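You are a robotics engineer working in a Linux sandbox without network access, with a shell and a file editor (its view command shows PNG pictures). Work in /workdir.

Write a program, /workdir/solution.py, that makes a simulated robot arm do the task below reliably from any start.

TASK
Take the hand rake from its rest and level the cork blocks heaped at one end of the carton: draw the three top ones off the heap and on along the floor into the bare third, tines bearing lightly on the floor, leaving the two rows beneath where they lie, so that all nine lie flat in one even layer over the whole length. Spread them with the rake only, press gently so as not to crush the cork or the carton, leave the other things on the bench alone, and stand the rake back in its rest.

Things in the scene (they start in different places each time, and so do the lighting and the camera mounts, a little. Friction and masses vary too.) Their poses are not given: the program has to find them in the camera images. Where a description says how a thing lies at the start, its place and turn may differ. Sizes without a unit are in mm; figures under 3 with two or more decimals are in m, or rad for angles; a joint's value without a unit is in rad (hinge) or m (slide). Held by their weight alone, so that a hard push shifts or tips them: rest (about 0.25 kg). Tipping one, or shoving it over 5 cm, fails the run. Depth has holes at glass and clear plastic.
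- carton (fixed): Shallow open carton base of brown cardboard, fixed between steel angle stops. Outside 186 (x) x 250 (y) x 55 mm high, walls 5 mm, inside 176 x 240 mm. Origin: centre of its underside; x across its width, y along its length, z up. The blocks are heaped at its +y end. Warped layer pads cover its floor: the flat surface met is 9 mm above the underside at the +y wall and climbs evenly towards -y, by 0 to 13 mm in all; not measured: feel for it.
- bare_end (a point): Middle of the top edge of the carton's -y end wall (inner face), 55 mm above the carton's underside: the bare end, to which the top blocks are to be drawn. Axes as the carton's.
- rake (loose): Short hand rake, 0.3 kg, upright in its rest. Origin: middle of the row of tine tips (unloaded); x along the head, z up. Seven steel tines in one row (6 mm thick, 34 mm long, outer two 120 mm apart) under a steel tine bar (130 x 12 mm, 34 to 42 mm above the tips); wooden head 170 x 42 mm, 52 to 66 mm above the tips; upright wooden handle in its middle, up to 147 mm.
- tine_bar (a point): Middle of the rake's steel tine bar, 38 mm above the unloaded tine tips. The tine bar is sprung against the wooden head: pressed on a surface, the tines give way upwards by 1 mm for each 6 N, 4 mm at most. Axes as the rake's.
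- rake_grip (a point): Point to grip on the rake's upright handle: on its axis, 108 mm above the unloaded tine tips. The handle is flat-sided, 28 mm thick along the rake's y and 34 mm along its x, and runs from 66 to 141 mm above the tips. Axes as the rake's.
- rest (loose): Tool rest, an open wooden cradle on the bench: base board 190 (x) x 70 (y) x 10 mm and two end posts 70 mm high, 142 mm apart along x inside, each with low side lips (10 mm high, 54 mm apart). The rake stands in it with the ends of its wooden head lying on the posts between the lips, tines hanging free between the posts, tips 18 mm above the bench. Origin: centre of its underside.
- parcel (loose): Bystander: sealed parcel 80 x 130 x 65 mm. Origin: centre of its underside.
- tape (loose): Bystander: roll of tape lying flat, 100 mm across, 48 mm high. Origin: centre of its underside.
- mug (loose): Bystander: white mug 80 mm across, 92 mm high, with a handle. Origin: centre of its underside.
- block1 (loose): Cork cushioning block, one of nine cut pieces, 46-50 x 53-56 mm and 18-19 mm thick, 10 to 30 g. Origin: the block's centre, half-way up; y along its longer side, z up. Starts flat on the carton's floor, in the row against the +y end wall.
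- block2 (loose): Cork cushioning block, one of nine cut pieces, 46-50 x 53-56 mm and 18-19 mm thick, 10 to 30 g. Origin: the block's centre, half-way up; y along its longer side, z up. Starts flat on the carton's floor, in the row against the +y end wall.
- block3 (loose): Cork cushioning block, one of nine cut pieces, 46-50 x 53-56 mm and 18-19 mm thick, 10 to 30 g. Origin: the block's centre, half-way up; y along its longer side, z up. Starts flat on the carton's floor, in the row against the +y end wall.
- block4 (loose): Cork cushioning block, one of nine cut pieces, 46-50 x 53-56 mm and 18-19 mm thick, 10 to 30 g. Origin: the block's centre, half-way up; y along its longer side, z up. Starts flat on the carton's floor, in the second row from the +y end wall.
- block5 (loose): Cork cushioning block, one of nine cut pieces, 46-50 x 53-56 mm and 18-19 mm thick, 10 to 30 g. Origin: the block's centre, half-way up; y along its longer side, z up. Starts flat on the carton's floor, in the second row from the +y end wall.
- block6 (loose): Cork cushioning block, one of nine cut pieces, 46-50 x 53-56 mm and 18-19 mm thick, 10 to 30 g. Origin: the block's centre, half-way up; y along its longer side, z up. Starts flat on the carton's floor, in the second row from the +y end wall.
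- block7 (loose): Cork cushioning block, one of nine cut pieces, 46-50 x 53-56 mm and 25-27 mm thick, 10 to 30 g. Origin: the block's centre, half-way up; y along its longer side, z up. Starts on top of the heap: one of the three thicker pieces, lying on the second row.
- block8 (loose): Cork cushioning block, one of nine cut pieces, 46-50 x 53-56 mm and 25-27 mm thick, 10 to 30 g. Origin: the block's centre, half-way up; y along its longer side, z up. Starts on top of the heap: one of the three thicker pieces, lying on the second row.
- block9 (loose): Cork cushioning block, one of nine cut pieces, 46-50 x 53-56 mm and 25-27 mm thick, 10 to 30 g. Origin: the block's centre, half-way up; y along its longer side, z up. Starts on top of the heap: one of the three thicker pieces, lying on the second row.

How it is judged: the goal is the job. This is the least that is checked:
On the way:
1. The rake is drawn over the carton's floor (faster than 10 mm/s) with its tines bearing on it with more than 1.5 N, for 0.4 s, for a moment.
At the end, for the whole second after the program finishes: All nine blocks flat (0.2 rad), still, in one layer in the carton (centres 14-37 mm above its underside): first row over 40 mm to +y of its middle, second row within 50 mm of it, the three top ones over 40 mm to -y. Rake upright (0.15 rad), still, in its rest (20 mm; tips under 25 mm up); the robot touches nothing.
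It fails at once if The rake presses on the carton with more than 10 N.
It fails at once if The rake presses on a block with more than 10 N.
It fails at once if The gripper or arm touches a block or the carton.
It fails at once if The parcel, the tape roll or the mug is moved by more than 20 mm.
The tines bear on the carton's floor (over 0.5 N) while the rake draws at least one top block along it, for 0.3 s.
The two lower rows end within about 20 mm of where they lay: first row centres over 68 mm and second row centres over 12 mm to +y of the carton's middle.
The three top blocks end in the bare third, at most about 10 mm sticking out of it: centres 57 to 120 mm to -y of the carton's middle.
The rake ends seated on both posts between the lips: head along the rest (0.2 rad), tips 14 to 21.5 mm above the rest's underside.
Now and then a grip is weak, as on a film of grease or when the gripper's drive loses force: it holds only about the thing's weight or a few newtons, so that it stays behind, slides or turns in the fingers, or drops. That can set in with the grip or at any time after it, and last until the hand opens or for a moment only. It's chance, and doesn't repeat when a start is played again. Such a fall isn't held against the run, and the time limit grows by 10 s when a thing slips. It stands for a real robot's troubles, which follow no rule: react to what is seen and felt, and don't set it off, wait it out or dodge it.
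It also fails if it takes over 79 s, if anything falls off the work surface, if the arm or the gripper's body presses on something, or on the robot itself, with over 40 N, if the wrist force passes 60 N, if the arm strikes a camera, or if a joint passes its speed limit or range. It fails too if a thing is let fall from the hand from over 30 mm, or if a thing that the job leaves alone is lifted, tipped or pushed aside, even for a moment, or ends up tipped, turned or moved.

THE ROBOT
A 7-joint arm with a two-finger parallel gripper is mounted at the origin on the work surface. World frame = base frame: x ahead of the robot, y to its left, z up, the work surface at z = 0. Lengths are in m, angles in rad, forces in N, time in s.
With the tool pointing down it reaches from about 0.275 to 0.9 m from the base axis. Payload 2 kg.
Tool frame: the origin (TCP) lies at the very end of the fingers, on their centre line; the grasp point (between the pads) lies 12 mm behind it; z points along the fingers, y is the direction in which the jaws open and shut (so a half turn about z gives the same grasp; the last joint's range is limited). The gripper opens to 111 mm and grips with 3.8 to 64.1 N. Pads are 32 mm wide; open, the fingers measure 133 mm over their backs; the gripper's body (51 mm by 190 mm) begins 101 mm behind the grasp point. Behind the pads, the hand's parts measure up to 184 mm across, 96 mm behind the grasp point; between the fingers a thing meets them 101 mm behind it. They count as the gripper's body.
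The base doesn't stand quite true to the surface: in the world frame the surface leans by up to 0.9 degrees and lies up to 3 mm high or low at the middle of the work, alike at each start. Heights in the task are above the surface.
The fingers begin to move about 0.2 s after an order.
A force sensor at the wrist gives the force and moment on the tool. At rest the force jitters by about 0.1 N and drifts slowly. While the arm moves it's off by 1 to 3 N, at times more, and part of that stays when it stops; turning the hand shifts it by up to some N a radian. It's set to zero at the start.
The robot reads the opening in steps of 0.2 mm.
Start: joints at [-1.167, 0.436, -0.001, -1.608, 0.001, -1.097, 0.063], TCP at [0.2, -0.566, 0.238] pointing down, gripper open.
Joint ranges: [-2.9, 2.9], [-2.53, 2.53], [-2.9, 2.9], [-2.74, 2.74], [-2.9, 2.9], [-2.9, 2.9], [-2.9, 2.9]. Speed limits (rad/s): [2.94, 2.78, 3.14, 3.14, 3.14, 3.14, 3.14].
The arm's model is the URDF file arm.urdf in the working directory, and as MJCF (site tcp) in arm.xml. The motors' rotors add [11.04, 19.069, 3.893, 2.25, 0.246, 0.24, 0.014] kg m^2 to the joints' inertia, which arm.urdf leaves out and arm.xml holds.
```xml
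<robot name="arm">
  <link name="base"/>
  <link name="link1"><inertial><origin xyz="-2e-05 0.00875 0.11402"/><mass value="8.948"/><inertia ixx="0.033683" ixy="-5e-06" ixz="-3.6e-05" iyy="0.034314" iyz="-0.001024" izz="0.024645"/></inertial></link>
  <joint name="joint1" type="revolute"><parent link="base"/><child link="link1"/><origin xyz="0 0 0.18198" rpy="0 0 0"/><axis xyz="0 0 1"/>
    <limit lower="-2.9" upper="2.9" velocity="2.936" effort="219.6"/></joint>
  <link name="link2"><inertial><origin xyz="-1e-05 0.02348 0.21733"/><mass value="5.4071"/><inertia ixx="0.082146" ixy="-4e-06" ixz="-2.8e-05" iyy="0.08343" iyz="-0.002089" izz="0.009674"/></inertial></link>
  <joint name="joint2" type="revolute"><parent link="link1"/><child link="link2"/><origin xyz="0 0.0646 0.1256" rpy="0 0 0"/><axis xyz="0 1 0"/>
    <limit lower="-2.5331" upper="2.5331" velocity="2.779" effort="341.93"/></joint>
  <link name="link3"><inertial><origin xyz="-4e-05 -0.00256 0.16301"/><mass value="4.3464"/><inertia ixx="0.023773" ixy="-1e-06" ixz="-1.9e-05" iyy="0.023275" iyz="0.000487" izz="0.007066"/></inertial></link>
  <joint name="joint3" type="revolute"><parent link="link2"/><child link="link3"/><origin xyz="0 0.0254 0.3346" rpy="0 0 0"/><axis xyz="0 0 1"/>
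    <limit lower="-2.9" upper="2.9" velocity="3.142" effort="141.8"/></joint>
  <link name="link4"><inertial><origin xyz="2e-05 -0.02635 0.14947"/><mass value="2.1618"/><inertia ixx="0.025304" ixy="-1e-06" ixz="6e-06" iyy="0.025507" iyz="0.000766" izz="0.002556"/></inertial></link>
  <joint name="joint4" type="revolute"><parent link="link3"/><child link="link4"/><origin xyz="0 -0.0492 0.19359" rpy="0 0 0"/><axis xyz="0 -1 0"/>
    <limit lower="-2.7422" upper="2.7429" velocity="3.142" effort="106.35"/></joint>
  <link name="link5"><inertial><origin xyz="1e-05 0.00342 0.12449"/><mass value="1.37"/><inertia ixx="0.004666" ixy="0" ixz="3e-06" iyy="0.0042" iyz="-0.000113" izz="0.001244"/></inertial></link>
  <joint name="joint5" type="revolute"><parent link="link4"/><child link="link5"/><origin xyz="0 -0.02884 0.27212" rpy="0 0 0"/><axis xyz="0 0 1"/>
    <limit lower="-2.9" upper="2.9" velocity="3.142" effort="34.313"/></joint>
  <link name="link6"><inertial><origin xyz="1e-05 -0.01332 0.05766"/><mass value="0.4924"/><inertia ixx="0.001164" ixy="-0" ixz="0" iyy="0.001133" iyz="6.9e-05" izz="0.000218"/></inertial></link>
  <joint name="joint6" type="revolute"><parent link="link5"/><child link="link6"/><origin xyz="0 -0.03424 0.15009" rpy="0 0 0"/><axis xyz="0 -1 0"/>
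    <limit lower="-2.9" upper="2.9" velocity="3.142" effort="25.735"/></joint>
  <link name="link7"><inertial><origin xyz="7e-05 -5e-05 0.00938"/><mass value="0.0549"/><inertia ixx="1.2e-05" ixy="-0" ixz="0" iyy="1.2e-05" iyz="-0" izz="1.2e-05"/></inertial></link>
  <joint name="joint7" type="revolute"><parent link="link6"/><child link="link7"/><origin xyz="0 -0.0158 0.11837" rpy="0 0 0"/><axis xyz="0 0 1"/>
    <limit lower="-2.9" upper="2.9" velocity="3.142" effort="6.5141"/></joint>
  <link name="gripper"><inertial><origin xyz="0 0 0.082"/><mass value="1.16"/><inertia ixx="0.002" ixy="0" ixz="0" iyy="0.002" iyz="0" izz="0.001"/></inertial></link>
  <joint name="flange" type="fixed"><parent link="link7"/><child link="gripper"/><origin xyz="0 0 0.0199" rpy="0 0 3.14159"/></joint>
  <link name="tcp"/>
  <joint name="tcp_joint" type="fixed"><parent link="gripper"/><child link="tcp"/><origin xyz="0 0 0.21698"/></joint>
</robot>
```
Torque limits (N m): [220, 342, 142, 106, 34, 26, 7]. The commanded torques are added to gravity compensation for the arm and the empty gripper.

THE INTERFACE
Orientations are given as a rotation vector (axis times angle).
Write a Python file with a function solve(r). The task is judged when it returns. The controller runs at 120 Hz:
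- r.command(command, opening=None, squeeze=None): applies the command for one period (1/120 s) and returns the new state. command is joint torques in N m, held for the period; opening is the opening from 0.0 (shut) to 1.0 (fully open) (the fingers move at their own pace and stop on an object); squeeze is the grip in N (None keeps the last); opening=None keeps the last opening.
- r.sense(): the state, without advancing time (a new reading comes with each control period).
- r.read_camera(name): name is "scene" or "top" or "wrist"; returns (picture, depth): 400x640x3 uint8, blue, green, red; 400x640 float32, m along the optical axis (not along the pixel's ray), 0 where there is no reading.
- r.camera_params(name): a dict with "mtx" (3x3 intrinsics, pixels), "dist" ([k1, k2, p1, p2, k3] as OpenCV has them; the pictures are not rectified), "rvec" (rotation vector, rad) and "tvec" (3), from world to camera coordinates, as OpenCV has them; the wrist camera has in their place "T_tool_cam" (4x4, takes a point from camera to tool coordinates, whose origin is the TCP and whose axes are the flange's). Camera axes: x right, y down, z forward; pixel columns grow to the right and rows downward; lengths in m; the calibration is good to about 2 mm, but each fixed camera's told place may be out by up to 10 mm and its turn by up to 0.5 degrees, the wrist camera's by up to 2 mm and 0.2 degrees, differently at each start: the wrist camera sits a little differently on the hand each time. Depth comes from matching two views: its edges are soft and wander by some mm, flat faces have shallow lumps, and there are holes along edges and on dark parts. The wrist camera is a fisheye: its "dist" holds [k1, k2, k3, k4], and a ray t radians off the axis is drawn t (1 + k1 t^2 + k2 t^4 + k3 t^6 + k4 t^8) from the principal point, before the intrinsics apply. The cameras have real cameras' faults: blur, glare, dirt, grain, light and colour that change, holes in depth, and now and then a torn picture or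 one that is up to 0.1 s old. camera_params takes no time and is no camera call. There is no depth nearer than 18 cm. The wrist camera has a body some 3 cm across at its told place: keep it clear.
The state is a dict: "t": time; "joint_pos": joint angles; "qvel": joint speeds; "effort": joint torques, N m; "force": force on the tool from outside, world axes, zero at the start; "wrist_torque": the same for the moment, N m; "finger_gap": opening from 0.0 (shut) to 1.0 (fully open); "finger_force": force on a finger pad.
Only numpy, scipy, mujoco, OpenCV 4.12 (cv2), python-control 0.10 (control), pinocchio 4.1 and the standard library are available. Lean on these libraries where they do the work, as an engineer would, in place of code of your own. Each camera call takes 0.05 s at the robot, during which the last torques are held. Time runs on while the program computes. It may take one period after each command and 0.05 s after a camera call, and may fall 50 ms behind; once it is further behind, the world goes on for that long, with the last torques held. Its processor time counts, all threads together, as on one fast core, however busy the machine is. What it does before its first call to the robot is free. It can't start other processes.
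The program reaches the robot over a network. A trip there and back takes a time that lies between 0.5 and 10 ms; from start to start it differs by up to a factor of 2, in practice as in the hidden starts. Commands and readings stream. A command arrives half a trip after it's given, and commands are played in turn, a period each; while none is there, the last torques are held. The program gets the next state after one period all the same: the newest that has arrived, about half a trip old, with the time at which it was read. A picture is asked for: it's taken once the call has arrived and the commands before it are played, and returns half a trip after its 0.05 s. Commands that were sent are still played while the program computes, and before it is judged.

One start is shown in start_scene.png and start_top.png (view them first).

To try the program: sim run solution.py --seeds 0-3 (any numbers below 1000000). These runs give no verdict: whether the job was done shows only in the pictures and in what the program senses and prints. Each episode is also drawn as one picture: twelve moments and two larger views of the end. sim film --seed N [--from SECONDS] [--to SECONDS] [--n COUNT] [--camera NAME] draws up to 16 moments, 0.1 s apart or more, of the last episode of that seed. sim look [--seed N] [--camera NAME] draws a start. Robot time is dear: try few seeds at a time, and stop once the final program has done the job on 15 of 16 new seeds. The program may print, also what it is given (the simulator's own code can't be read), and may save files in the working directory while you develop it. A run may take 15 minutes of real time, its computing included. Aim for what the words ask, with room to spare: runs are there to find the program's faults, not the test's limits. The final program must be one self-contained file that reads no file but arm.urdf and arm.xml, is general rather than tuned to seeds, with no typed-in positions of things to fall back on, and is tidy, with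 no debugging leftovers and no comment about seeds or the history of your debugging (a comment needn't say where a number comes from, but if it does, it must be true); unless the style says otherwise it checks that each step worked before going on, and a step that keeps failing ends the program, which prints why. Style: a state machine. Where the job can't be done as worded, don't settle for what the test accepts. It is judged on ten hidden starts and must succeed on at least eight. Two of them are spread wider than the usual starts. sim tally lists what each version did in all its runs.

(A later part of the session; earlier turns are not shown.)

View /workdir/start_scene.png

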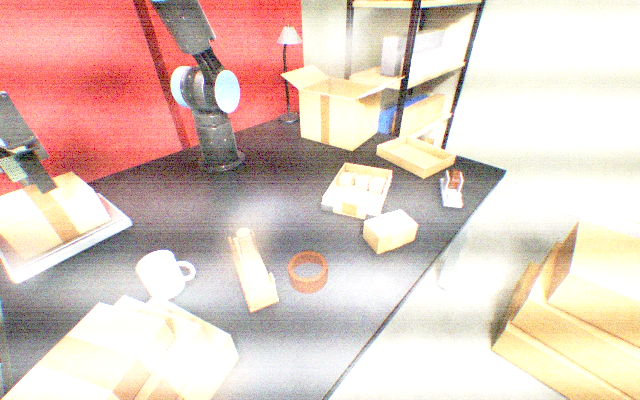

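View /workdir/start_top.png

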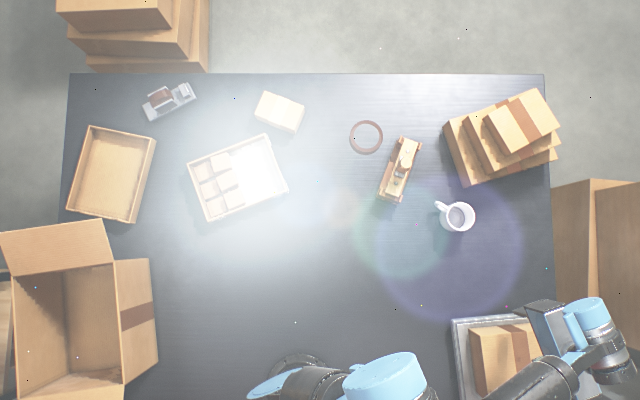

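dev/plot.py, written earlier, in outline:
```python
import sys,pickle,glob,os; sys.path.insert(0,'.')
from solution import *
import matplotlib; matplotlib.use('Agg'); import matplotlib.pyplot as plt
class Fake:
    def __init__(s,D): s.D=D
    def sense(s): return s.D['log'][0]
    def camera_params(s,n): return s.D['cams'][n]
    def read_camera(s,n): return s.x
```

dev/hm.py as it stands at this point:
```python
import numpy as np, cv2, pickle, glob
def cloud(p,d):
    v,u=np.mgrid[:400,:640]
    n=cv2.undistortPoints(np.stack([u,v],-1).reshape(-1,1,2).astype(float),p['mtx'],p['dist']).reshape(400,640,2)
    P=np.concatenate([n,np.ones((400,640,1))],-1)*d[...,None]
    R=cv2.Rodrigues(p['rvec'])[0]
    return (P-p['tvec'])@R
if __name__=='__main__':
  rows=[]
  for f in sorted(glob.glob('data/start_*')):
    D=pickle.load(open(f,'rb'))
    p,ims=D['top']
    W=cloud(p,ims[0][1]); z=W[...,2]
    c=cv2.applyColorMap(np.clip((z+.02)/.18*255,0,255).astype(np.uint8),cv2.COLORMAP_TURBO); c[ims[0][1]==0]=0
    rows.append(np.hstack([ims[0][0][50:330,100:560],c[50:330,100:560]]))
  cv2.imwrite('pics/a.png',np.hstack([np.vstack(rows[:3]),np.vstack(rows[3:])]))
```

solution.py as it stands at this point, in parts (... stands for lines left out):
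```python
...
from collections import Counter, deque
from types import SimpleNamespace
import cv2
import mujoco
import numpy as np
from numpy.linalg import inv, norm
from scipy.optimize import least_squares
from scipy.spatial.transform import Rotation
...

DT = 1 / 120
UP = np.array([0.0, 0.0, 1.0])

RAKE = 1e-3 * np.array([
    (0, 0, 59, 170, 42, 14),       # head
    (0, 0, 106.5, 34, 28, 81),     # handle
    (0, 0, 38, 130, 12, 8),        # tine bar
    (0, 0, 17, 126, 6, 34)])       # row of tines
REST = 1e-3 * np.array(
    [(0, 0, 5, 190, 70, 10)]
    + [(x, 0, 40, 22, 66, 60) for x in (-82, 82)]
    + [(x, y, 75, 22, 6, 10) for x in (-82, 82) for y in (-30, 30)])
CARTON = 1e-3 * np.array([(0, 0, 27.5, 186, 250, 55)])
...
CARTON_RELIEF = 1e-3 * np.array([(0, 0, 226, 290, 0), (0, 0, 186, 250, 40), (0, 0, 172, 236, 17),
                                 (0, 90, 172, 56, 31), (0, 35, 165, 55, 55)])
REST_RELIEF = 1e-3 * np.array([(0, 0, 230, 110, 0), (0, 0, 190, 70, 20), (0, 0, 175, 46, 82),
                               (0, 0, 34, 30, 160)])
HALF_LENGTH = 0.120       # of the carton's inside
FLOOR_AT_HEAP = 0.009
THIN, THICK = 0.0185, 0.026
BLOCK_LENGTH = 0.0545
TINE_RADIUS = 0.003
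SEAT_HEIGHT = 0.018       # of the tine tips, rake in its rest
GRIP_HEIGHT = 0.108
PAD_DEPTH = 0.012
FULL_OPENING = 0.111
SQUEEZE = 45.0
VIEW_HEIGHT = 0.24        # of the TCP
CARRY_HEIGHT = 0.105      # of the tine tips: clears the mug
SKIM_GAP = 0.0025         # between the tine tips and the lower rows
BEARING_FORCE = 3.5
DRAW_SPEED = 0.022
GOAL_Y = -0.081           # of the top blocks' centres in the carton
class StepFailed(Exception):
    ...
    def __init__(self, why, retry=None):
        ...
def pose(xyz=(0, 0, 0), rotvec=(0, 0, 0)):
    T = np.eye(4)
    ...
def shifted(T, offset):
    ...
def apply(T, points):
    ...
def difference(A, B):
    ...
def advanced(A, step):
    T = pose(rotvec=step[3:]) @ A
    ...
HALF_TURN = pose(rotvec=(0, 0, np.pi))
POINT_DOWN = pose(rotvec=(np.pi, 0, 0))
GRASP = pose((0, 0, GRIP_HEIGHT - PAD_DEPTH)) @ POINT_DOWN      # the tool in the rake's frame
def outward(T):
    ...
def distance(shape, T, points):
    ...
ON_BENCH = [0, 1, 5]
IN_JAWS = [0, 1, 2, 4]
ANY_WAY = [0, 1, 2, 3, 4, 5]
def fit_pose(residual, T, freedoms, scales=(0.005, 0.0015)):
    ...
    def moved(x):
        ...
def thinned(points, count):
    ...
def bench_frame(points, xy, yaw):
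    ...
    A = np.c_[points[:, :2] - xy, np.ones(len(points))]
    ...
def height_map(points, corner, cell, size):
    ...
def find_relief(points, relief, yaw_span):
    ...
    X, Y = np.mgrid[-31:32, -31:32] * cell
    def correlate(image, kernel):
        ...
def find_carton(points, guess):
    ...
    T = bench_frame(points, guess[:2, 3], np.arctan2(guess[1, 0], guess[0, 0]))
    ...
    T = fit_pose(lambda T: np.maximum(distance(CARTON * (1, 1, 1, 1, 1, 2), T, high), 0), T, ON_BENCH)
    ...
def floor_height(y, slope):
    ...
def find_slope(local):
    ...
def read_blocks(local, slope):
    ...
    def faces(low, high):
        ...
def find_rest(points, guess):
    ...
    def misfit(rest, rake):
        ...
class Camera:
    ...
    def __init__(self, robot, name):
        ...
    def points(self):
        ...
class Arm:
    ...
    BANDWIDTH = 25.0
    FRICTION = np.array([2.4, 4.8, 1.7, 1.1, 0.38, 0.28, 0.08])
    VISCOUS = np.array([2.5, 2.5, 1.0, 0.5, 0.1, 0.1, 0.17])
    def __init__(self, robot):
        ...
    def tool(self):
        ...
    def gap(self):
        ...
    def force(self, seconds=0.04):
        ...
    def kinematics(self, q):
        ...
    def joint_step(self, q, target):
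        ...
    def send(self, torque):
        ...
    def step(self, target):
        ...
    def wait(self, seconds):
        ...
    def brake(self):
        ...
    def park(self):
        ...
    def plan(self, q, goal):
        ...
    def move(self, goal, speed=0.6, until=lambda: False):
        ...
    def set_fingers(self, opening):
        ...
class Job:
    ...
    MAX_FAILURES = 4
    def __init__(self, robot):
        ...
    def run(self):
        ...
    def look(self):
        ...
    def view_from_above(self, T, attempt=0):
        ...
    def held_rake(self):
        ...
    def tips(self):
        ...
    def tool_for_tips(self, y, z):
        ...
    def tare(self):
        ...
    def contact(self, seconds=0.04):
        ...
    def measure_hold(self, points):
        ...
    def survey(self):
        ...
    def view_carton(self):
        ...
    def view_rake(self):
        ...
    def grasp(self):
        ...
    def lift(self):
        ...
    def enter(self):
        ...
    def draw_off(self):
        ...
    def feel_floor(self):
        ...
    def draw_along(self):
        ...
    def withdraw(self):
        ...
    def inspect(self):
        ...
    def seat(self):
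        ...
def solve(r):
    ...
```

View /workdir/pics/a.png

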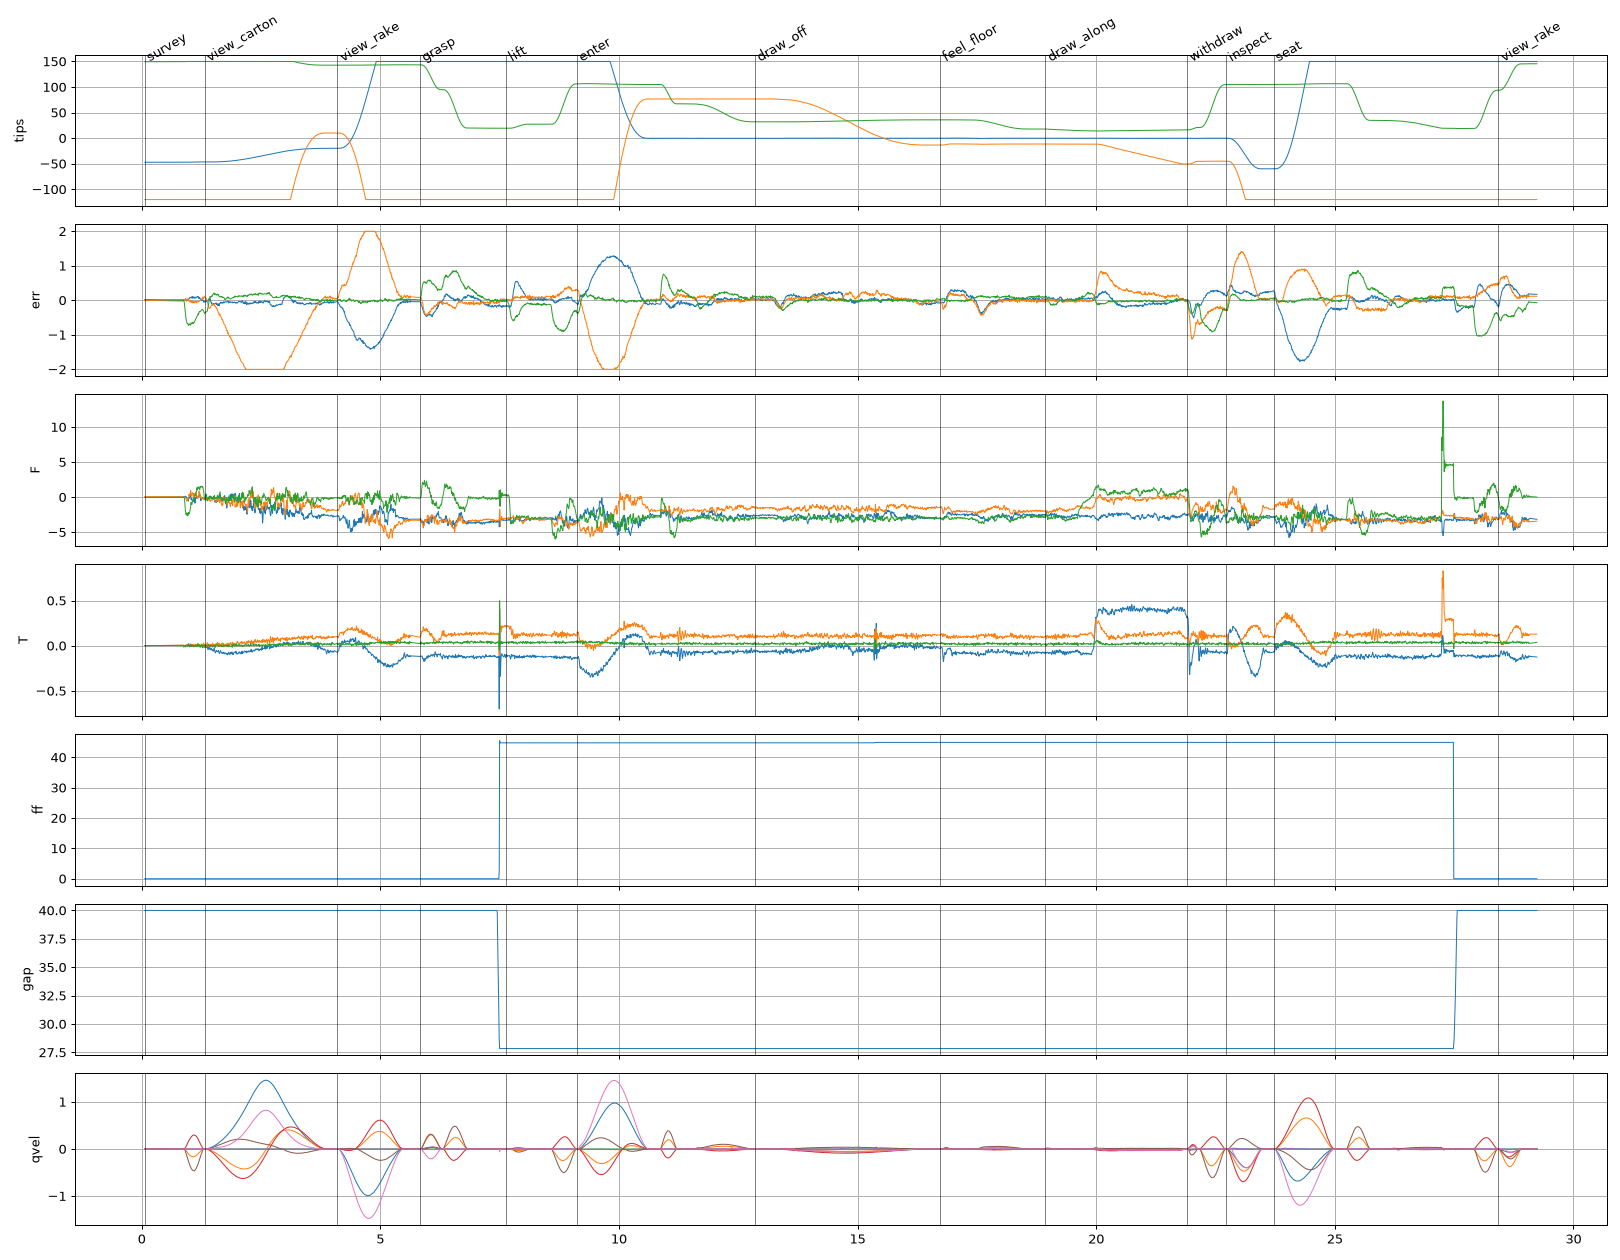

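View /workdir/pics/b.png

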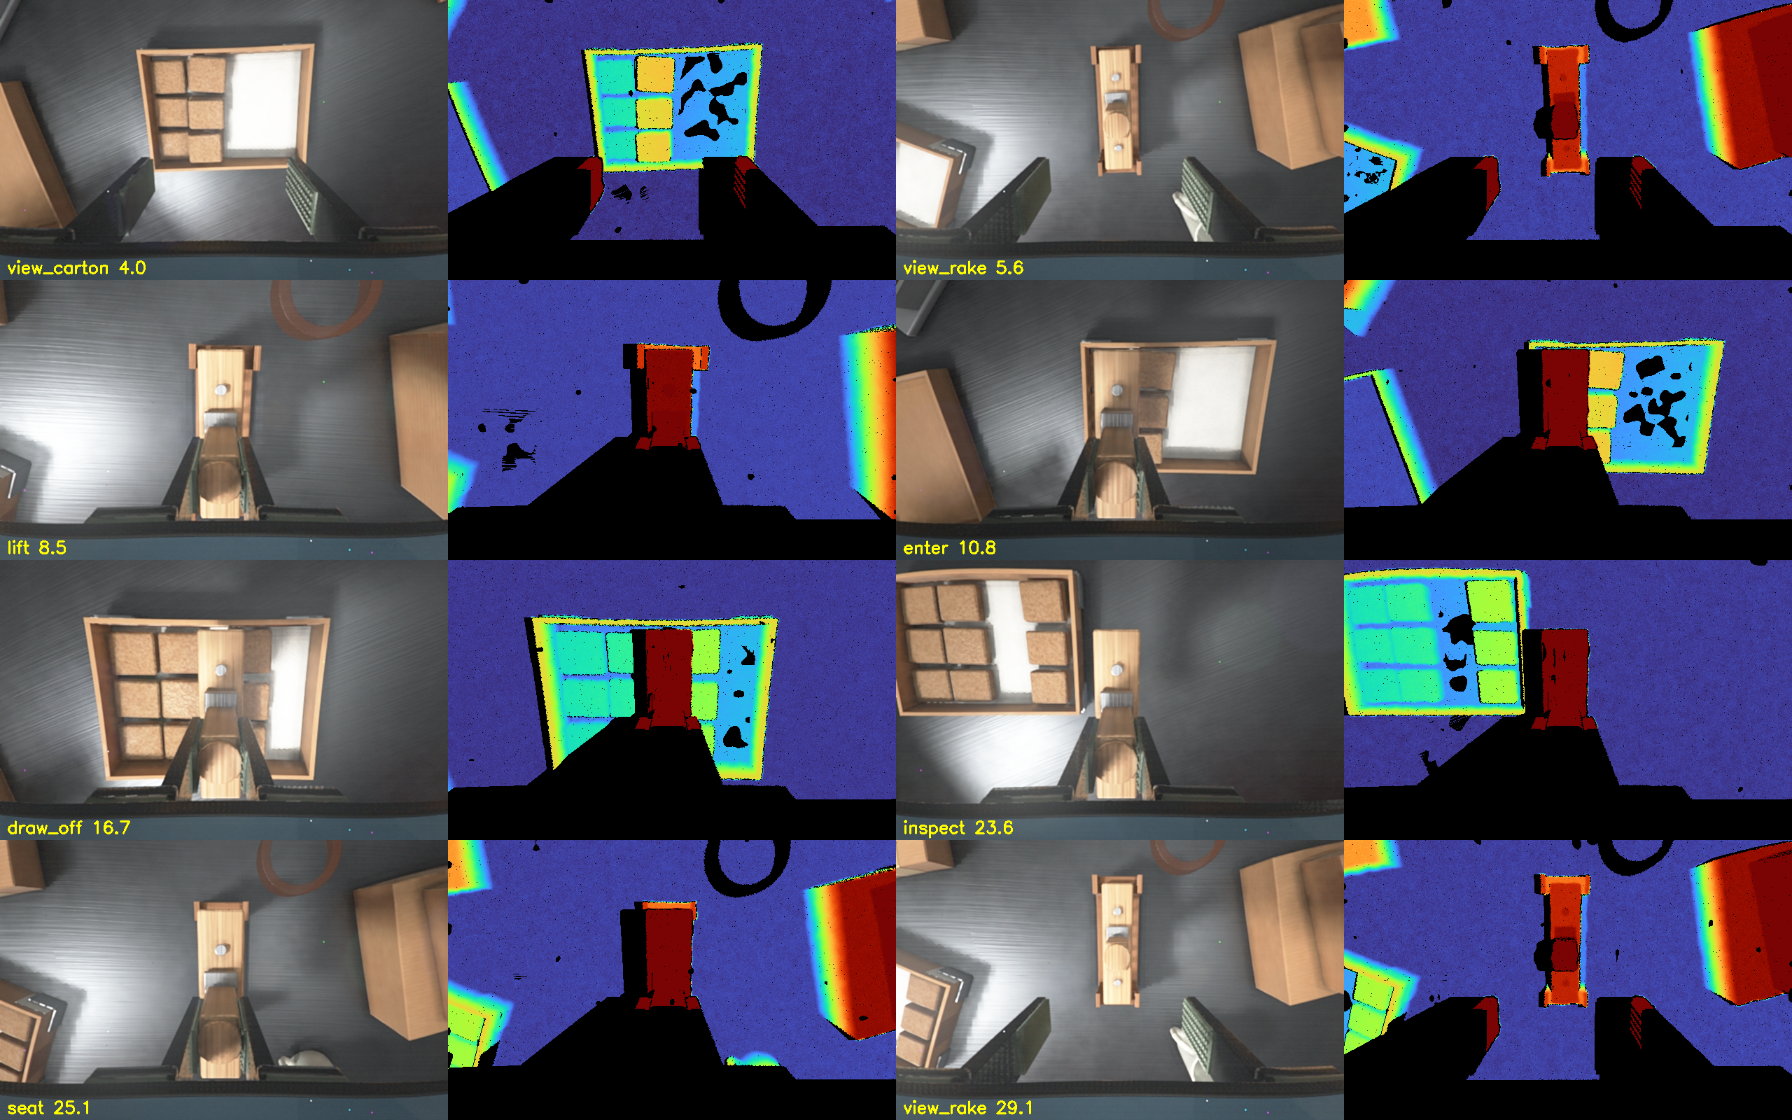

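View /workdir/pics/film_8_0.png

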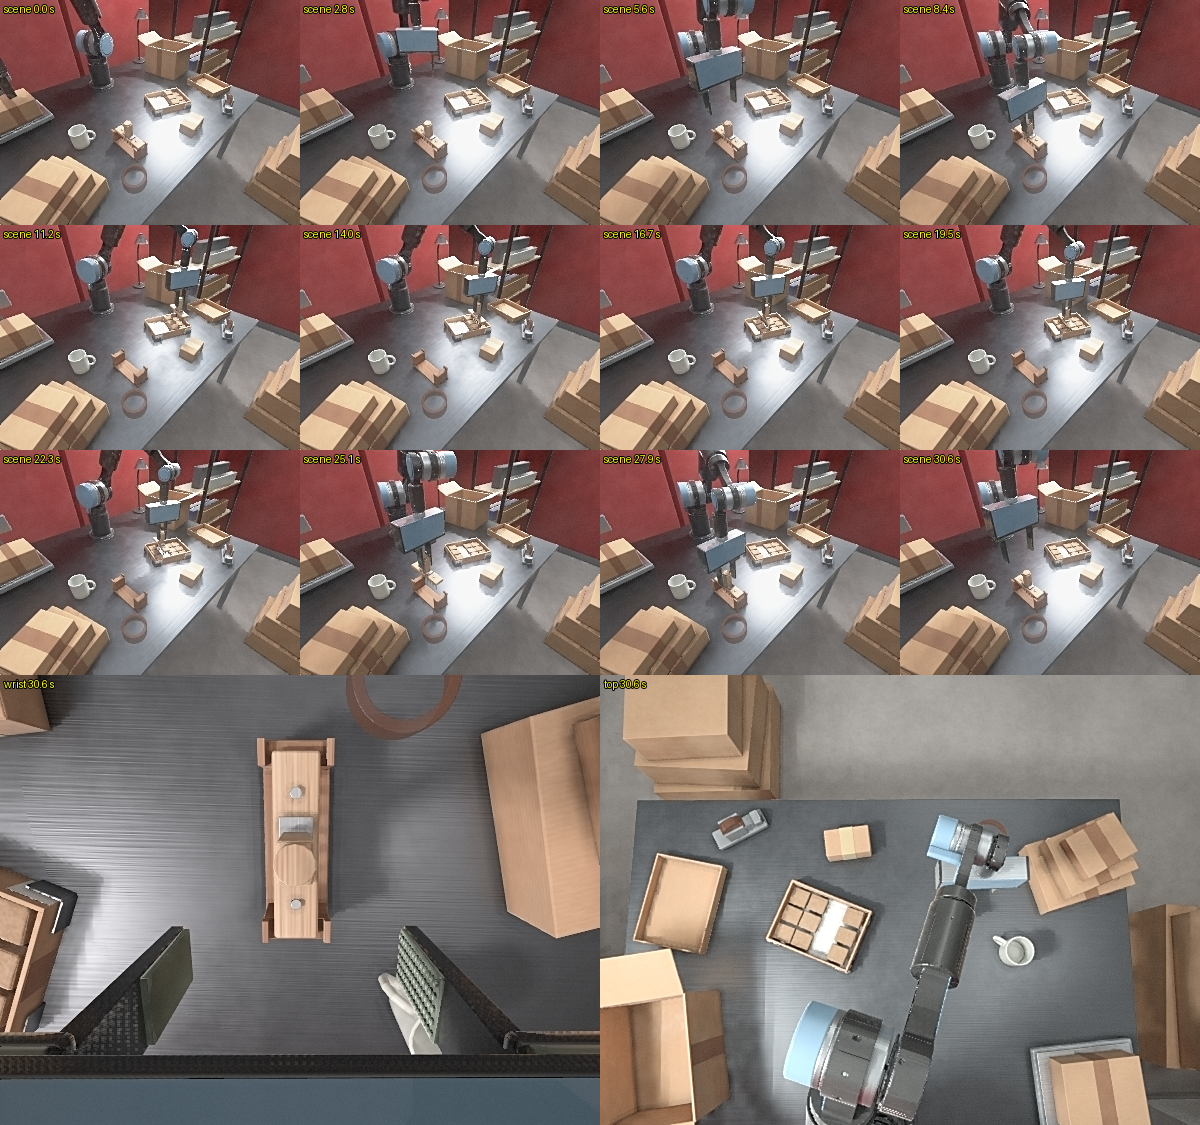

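```bash
cd /workdir; sim run dev/run.py --seeds 1-6
```

```text
seed 1: ran (30.59 s, 0.94 s of it while the program computed)
  peaks (forces smoothed over 0.04 s; joint_speed as a share of its limit): {'wrist_N': 8.76, 'joint_speed': 0.5}
  printed:
    0.011947451 0.01758912
    [ 0.0057 -0.0191  0.0049  0.0037 -0.0154  0.0482]
      view_carton slope 0.014 front=7 rear=56 centre=32 low_front=64 flat=0 | front=6 rear=59 centre=32 low_front=64 flat=0 | front=5 rear=59 centre=32 low_front=64 flat=0
    [ 0.0063 -0.0098  0.0023  0.0027 -0.014  -0.0087] [ 0.0011  0.0004  0.018   0.0002  0.     -0.0147]
    0.027840852671343765 44.86518323421478
    weight [-0.1971  0.1771 -3.074 ]
    hold [-4.  -0.3  0.4 -0.   3.7  0. ] 0.736
    hold [-4.6 -0.4  0.2 -0.   2.   0. ] 0.844
    floor err -0.0006152039302833572
    hold [-5.4 -3.5 -0.3  0.  -6.5 -0. ] 0.806
      inspect slope 0.014 front=-104 rear=-56 centre=-80 low_front=10 flat=1 | front=-107 rear=-56 centre=-81 low_front=7 flat=1 | front=-104 rear=-53 centre=-78 low_front=10 flat=1
    hold [-4.8 -0.1  0.1  0.  -0.5 -0. ] 0.858
    True
    [-0.     -0.      0.0176]
    [ 0.      0.0007  0.      0.0001 -0.0001 -0.005 ] [-0.0028  0.0006  0.018  -0.0001 -0.      0.0069]
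    292732 survey@0.0 view_carton@1.2 view_rake@4.1 grasp@5.7 lift@7.8 enter@9.2 draw_off@13.1 feel_floor@16.6 draw_along@18.8 withdraw@22.1 inspect@22.9 seat@23.9 view_rake@28.4
seed 2: ran (31.42 s, 1.12 s of it while the program computed)
  peaks (forces smoothed over 0.04 s; joint_speed as a share of its limit): {'wrist_N': 8.35, 'joint_speed': 0.52}
  printed:
    0.011326025 0.01776828
    [-0.0114 -0.0056  0.0026  0.0024 -0.0137 -0.0144]
      view_carton slope 0.032 front=10 rear=62 centre=36 low_front=67 flat=0 | front=10 rear=62 centre=36 low_front=67 flat=0 | front=5 rear=59 centre=32 low_front=64 flat=0
    [-0.0123 -0.0014  0.0024 -0.0003 -0.0146  0.0246] [ 0.0022 -0.0003  0.018   0.0001 -0.     -0.0036]
    0.027840852671343765 44.817073345184326
    weight [ 0.5845 -0.127  -3.2426]
    hold [-0.3  1.5 -0.3 -0.  -0.5  0. ] 0.758
    hold [-0.3  0.4 -0.3 -0.  -0.9  0. ] 0.844
    floor err -0.0008819200100813763
    hold [-0.8 -1.8 -0.8 -0.  -6.8  0. ] 0.81
      inspect slope 0.032 front=-104 rear=-56 centre=-80 low_front=7 flat=1 | front=-107 rear=-56 centre=-81 low_front=7 flat=1 | front=-107 rear=-56 centre=-81 low_front=10 flat=1
    hold [-0.8  1.3 -0.6 -0.  -4.3  0. ] 0.842
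    True
    [-0.      0.      0.0176]
    [ 0.0008  0.0003 -0.      0.     -0.0001  0.0001] [ 0.0013 -0.0011  0.018  -0.      0.      0.0005]
    709041 survey@0.1 view_carton@1.3 view_rake@4.1 grasp@5.9 lift@7.9 enter@9.4 draw_off@13.3 feel_floor@16.9 draw_along@19.2 withdraw@22.6 inspect@23.4 seat@24.3 view_rake@29.2
seed 3: ran (30.11 s, 1.0 s of it while the program computed)
  peaks (forces smoothed over 0.04 s; joint_speed as a share of its limit): {'wrist_N': 7.04, 'joint_speed': 0.54}
  printed:
    0.012251426 0.018472547
    [-0.0048  0.007   0.0024  0.0031 -0.0137 -0.0352]
      view_carton slope 0.004 front=7 rear=62 centre=34 low_front=67 flat=0 | front=7 rear=62 centre=34 low_front=64 flat=0 | front=9 rear=62 centre=35 low_front=70 flat=0
    [-0.0019  0.0126  0.0038  0.0028 -0.0138  0.0398] [-0.001  -0.001   0.018   0.      0.     -0.0005]
    0.027840852671343765 44.988319873809814
    weight [ 0.0769 -0.273  -3.4508]
    hold [-1.2 -1.7  0.2  0.   2.4  0. ] 0.736
    hold [-1.5  0.9 -0.2 -0.  -1.3 -0. ] 0.814
    floor err -0.0003844045264260309
    hold [-1.7  0.7 -0.4 -0.  -3.4 -0. ] 0.808
      inspect slope 0.004 front=-104 rear=-56 centre=-80 low_front=10 flat=1 | front=-107 rear=-56 centre=-81 low_front=7 flat=1 | front=-104 rear=-56 centre=-80 low_front=7 flat=1
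    hold [-1.3 -2.2  0.   0.   1.4  0. ] 0.848
    True
    [-0.      0.      0.0177]
    [ 0.0007 -0.0002 -0.     -0.0001 -0.0001  0.0004] [-0.001  -0.0006  0.018   0.0001  0.     -0.0077]
    552975 survey@0.1 view_carton@1.3 view_rake@4.0 grasp@5.5 lift@7.4 enter@8.9 draw_off@12.6 feel_floor@16.1 draw_along@18.3 withdraw@21.7 inspect@22.5 seat@23.4 view_rake@27.9
seed 4: ran (31.37 s, 1.04 s of it while the program computed)
  peaks (forces smoothed over 0.04 s; joint_speed as a share of its limit): {'wrist_N': 6.86, 'joint_speed': 0.54}
  printed:
    0.011503715 0.018204015
    [ 0.0041 -0.0024  0.0006  0.0029 -0.014  -0.0152]
      view_carton slope 0.034 front=5 rear=56 centre=30 low_front=64 flat=0 | front=2 rear=53 centre=27 low_front=64 flat=0 | front=-0 rear=56 centre=28 low_front=67 flat=0
    [ 0.0038 -0.0015  0.0011  0.0015 -0.0137  0.0498] [ 0.0005  0.0006  0.018  -0.0001 -0.      0.0095]
    0.027840852671343765 44.80673789978027
    weight [-0.1079  0.3371 -3.1706]
    hold [-0.5 -3.  -0.2  0.  -6.1  0. ] 0.748
    hold [-0.2  0.8  0.1  0.  -1.8  0. ] 0.822
    floor err -0.0006974243098162997
    hold [ 0.2 -1.2  0.3 -0.   2.8 -0. ] 0.81
      inspect slope 0.034 front=-104 rear=-56 centre=-80 low_front=10 flat=1 | front=-107 rear=-56 centre=-81 low_front=7 flat=1 | front=-107 rear=-56 centre=-81 low_front=10 flat=1
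    hold [-0.7 -1.9 -0.   0.  -4.4  0. ] 0.822
    True
    [-0.      0.      0.0177]
    [ 0.0001 -0.0001 -0.     -0.     -0.0001 -0.0005] [ 0.     -0.0007  0.018   0.0001  0.     -0.0044]
    480130 survey@0.0 view_carton@1.2 view_rake@3.9 grasp@5.8 lift@7.9 enter@9.3 draw_off@13.3 feel_floor@16.9 draw_along@19.2 withdraw@22.3 inspect@23.1 seat@24.0 view_rake@29.1
seed 5: ran (30.55 s, 0.77 s of it while the program computed)
  peaks (forces smoothed over 0.04 s; joint_speed as a share of its limit): {'wrist_N': 11.83, 'joint_speed': 0.52}
  printed:
    0.01279237 0.016324896
    [ 0.0001 -0.0017  0.0021  0.0041 -0.0147  0.0372]
      view_carton slope 0.000 front=2 rear=53 centre=27 low_front=67 flat=0 | front=2 rear=56 centre=29 low_front=64 flat=0 | front=5 rear=59 centre=32 low_front=64 flat=0
    [ 0.0021 -0.0001 -0.0003  0.0013 -0.015  -0.0107] [ 0.0035 -0.0004  0.0181  0.0002  0.     -0.0134]
    0.027840852671343765 44.87545967102051
    weight [ 0.0109  0.3315 -2.7309]
    hold [-0.   1.1 -0.5 -0.   0.5 -0. ] 0.746
    hold [-0.2  0.8 -0.5  0.  -1.6  0. ] 0.83
    floor err -0.0005832012713774103
    hold [-0.6 -1.8 -0.9  0.  -5.5  0. ] 0.838
      inspect slope 0.000 front=-104 rear=-56 centre=-80 low_front=7 flat=1 | front=-107 rear=-56 centre=-81 low_front=10 flat=1 | front=-107 rear=-56 centre=-81 low_front=10 flat=1
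    hold [-0.1  1.5 -0.6  0.  -1.2  0. ] 0.868
    True
    [-0.      0.      0.0176]
    [-0.0007 -0.0003 -0.      0.0001  0.0001  0.0003] [ 0.0021 -0.0013  0.018   0.0001  0.     -0.0068]
    494741 survey@0.0 view_carton@1.1 view_rake@4.0 grasp@5.7 lift@7.6 enter@9.1 draw_off@13.0 feel_floor@16.6 draw_along@18.8 withdraw@22.0 inspect@22.9 seat@23.8 view_rake@28.4
seed 6: ran (29.96 s, 0.97 s of it while the program computed)
  peaks (forces smoothed over 0.04 s; joint_speed as a share of its limit): {'wrist_N': 10.17, 'joint_speed': 0.53}
  printed:
    0.011744545 0.016080365
    [ 0.002   0.0044  0.0028  0.0026 -0.0138  0.0085]
      view_carton slope 0.054 front=10 rear=64 centre=37 low_front=70 flat=0 | front=-0 rear=53 centre=26 low_front=67 flat=0 | front=-2 rear=53 centre=26 low_front=67 flat=0
    [ 0.003   0.0092  0.0035  0.0023 -0.0136  0.0119] [-0.0016 -0.0022  0.018  -0.0001 -0.      0.0107]
    0.027840852671343765 44.50229108333588
    weight [ 0.6513  0.5608 -2.5217]
    hold [-1.1 -0.5 -0.3 -0.  -0.7  0. ] 0.726
    hold [-1.4  1.4 -0.5 -0.  -2.8  0. ] 0.83
    floor err -0.0005028454157872848
    hold [-1.2 -1.2 -0.3 -0.  -0.6  0. ] 0.854
      inspect slope 0.054 front=-104 rear=-56 centre=-80 low_front=7 flat=1 | front=-107 rear=-56 centre=-81 low_front=10 flat=1 | front=-107 rear=-56 centre=-81 low_front=10 flat=1
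    hold [-0.2  1.5  0.3  0.   8.6 -0. ] 0.852
    True
    [-0.      0.      0.0176]
    [-0.0003  0.0001 -0.     -0.     -0.     -0.009 ] [-0.0003 -0.0005  0.018   0.      0.     -0.0022]
    768810 survey@0.1 view_carton@1.3 view_rake@3.8 grasp@5.3 lift@7.2 enter@8.7 draw_off@12.4 feel_floor@16.3 draw_along@18.6 withdraw@21.6 inspect@22.4 seat@23.3 view_rake@27.8
seed 1 drawn, picture: /workdir/pics/film_14_1.png
seed 2 drawn, picture: /workdir/pics/film_14_2.png
seed 3 drawn, picture: /workdir/pics/film_14_3.png
seed 4 drawn, picture: /workdir/pics/film_14_4.png
seed 5 drawn, picture: /workdir/pics/film_14_5.png
seed 6 drawn, picture: /workdir/pics/film_14_6.png
6 run
```

```bash
cd /workdir; cat > dev/t3.py <<'E'
import sys; sys.path.insert(0,'dev')
from plot import *
f,ax=plt.subplots(4,4,figsize=(22,16))
for r,tag in enumerate(['292732','480130']):
    D=load(tag); F=Fake(D); cam=Camera(F,'wrist')
    for k,name in enumerate(['view_rake','enter']):
        n,st,t,T,F.x=[s for s in D['shots'] if s[1]==name][0]; P=apply(T,cam.points())
        R=find_rest(P,D['job']['rest'])[1] if k==0 else T@D['job']['hold']
        Q=apply(inv(R),P)*1e3; Q=Q[(abs(Q[:,0])<120)&(abs(Q[:,1])<50)&(Q[:,2]>20)&(Q[:,2]<160)]; Q=Q[Q[:,2].argsort()]
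        a=ax[2*r+k]; a[0].scatter(Q[:,0],Q[:,1],c=Q[:,2],s=5,cmap='turbo',vmin=48,vmax=80); a[1].scatter(Q[:,0],Q[:,2],c=abs(Q[:,1]),s=2); a[2].scatter(Q[:,1],Q[:,2],c=Q[:,0],s=2)
        a[3].imshow(F.x[0][40:340,200:440,::-1])
        for b in a[:3]: b.grid()
plt.tight_layout(); plt.savefig('pics/a.png',dpi=85)
E
python3 dev/t3.py
```

View /workdir/pics/a.png

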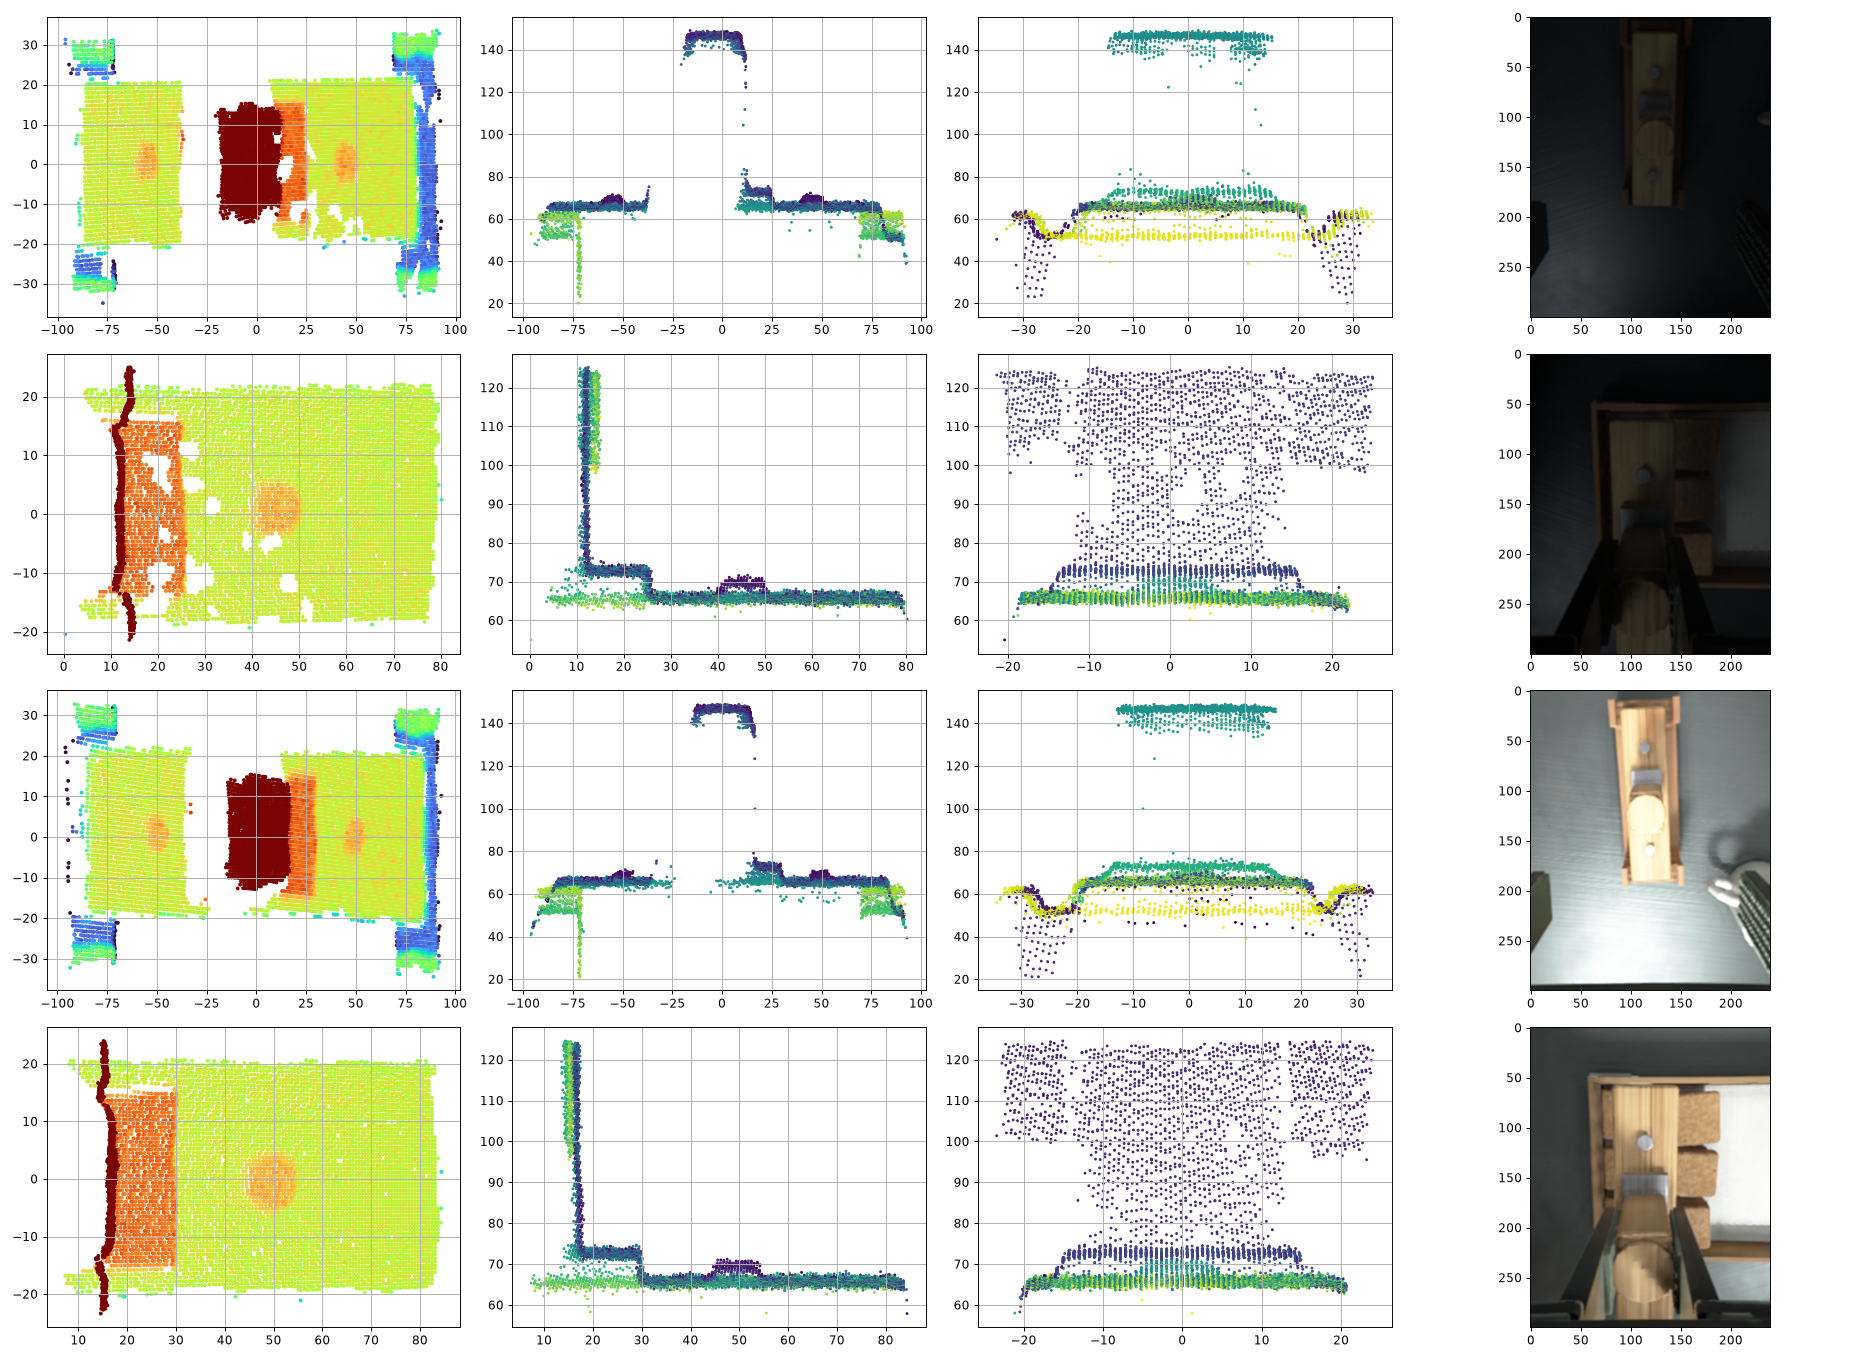

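```bash
cd /workdir; python3 - <<'E'
s=open('solution.py').read()
s=s.replace("""    (0, 0, 38, 130, 12, 8),  ""","""    (0, 0, 66, 60, 30, 14),        # collar
    (-50, 0, 65, 9, 9, 10),        # bolt heads
    (50, 0, 65, 9, 9, 10),
    (0, 0, 38, 130, 12, 8),  """)
open('solution.py','w').write(s)
E
cat > dev/e2.py <<'E'
exec(open('dev/run.py').read())
def enter(self):
    arm=self.arm
    T=arm.target.copy(); T[:2,3]=.6*self.rest[:2,3]+.4*self.carton[:2,3]
    arm.move(T); self.look()
    arm.opening=.029; arm.wait(1.5); print(arm.gap,arm.state['finger_force'],arm.force()); self.look()
    arm.opening=0; arm.wait(.6); print(arm.gap,arm.state['finger_force'],arm.force()); self.look()
    arm.opening=.111; arm.wait(1.5); self.look()
    self.view_from_above(pose((*T[:2,3],0))); self.top.points()
    return "done"
Job.enter=enter
E
sim run dev/e2.py --seeds 2 && python3 dev/plot.py last 7 20; sim film --seed 2 --from 10.4 --to 14.9 --n 16
```

View /workdir/pics/b.png

```text
seed 2: ran (16.8 s, 0.92 s of it while the program computed)
  peaks (forces smoothed over 0.04 s; joint_speed as a share of its limit): {'wrist_N': 5.05, 'joint_speed': 0.52}
  printed:
    0.010995164 0.017681364
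    [-0.0115 -0.0057  0.0026  0.0024 -0.0136 -0.0131]
      view_carton slope 0.032 front=10 rear=62 centre=36 low_front=67 flat=0 | front=10 rear=63 centre=37 low_front=67 flat=0 | front=5 rear=59 centre=32 low_front=64 flat=0
    [-0.0123 -0.001   0.0024 -0.0003 -0.0148  0.0252] [ 0.0007  0.0009  0.018   0.0002 -0.     -0.0115]
    0.027840852671343765 44.932461977005005
    weight [ 0.5516 -0.0997 -3.1947]
    hold [ 1.   1.  -0.1 -0.  -0.2  0. ] 0.858
    0.028984997301672966 0.0 [-0.0068  0.7143  0.0171]
    0.0003813815434430653 0.0 [ 0.0391  0.7407 -0.0821]
    709041 survey@0.1 view_carton@1.3 view_rake@4.2 grasp@5.9 lift@7.9 enter@9.4
seed 2 drawn, picture: /workdir/pics/film_15_2.png
1 run
picture: /workdir/pics/part_0_2.png
```

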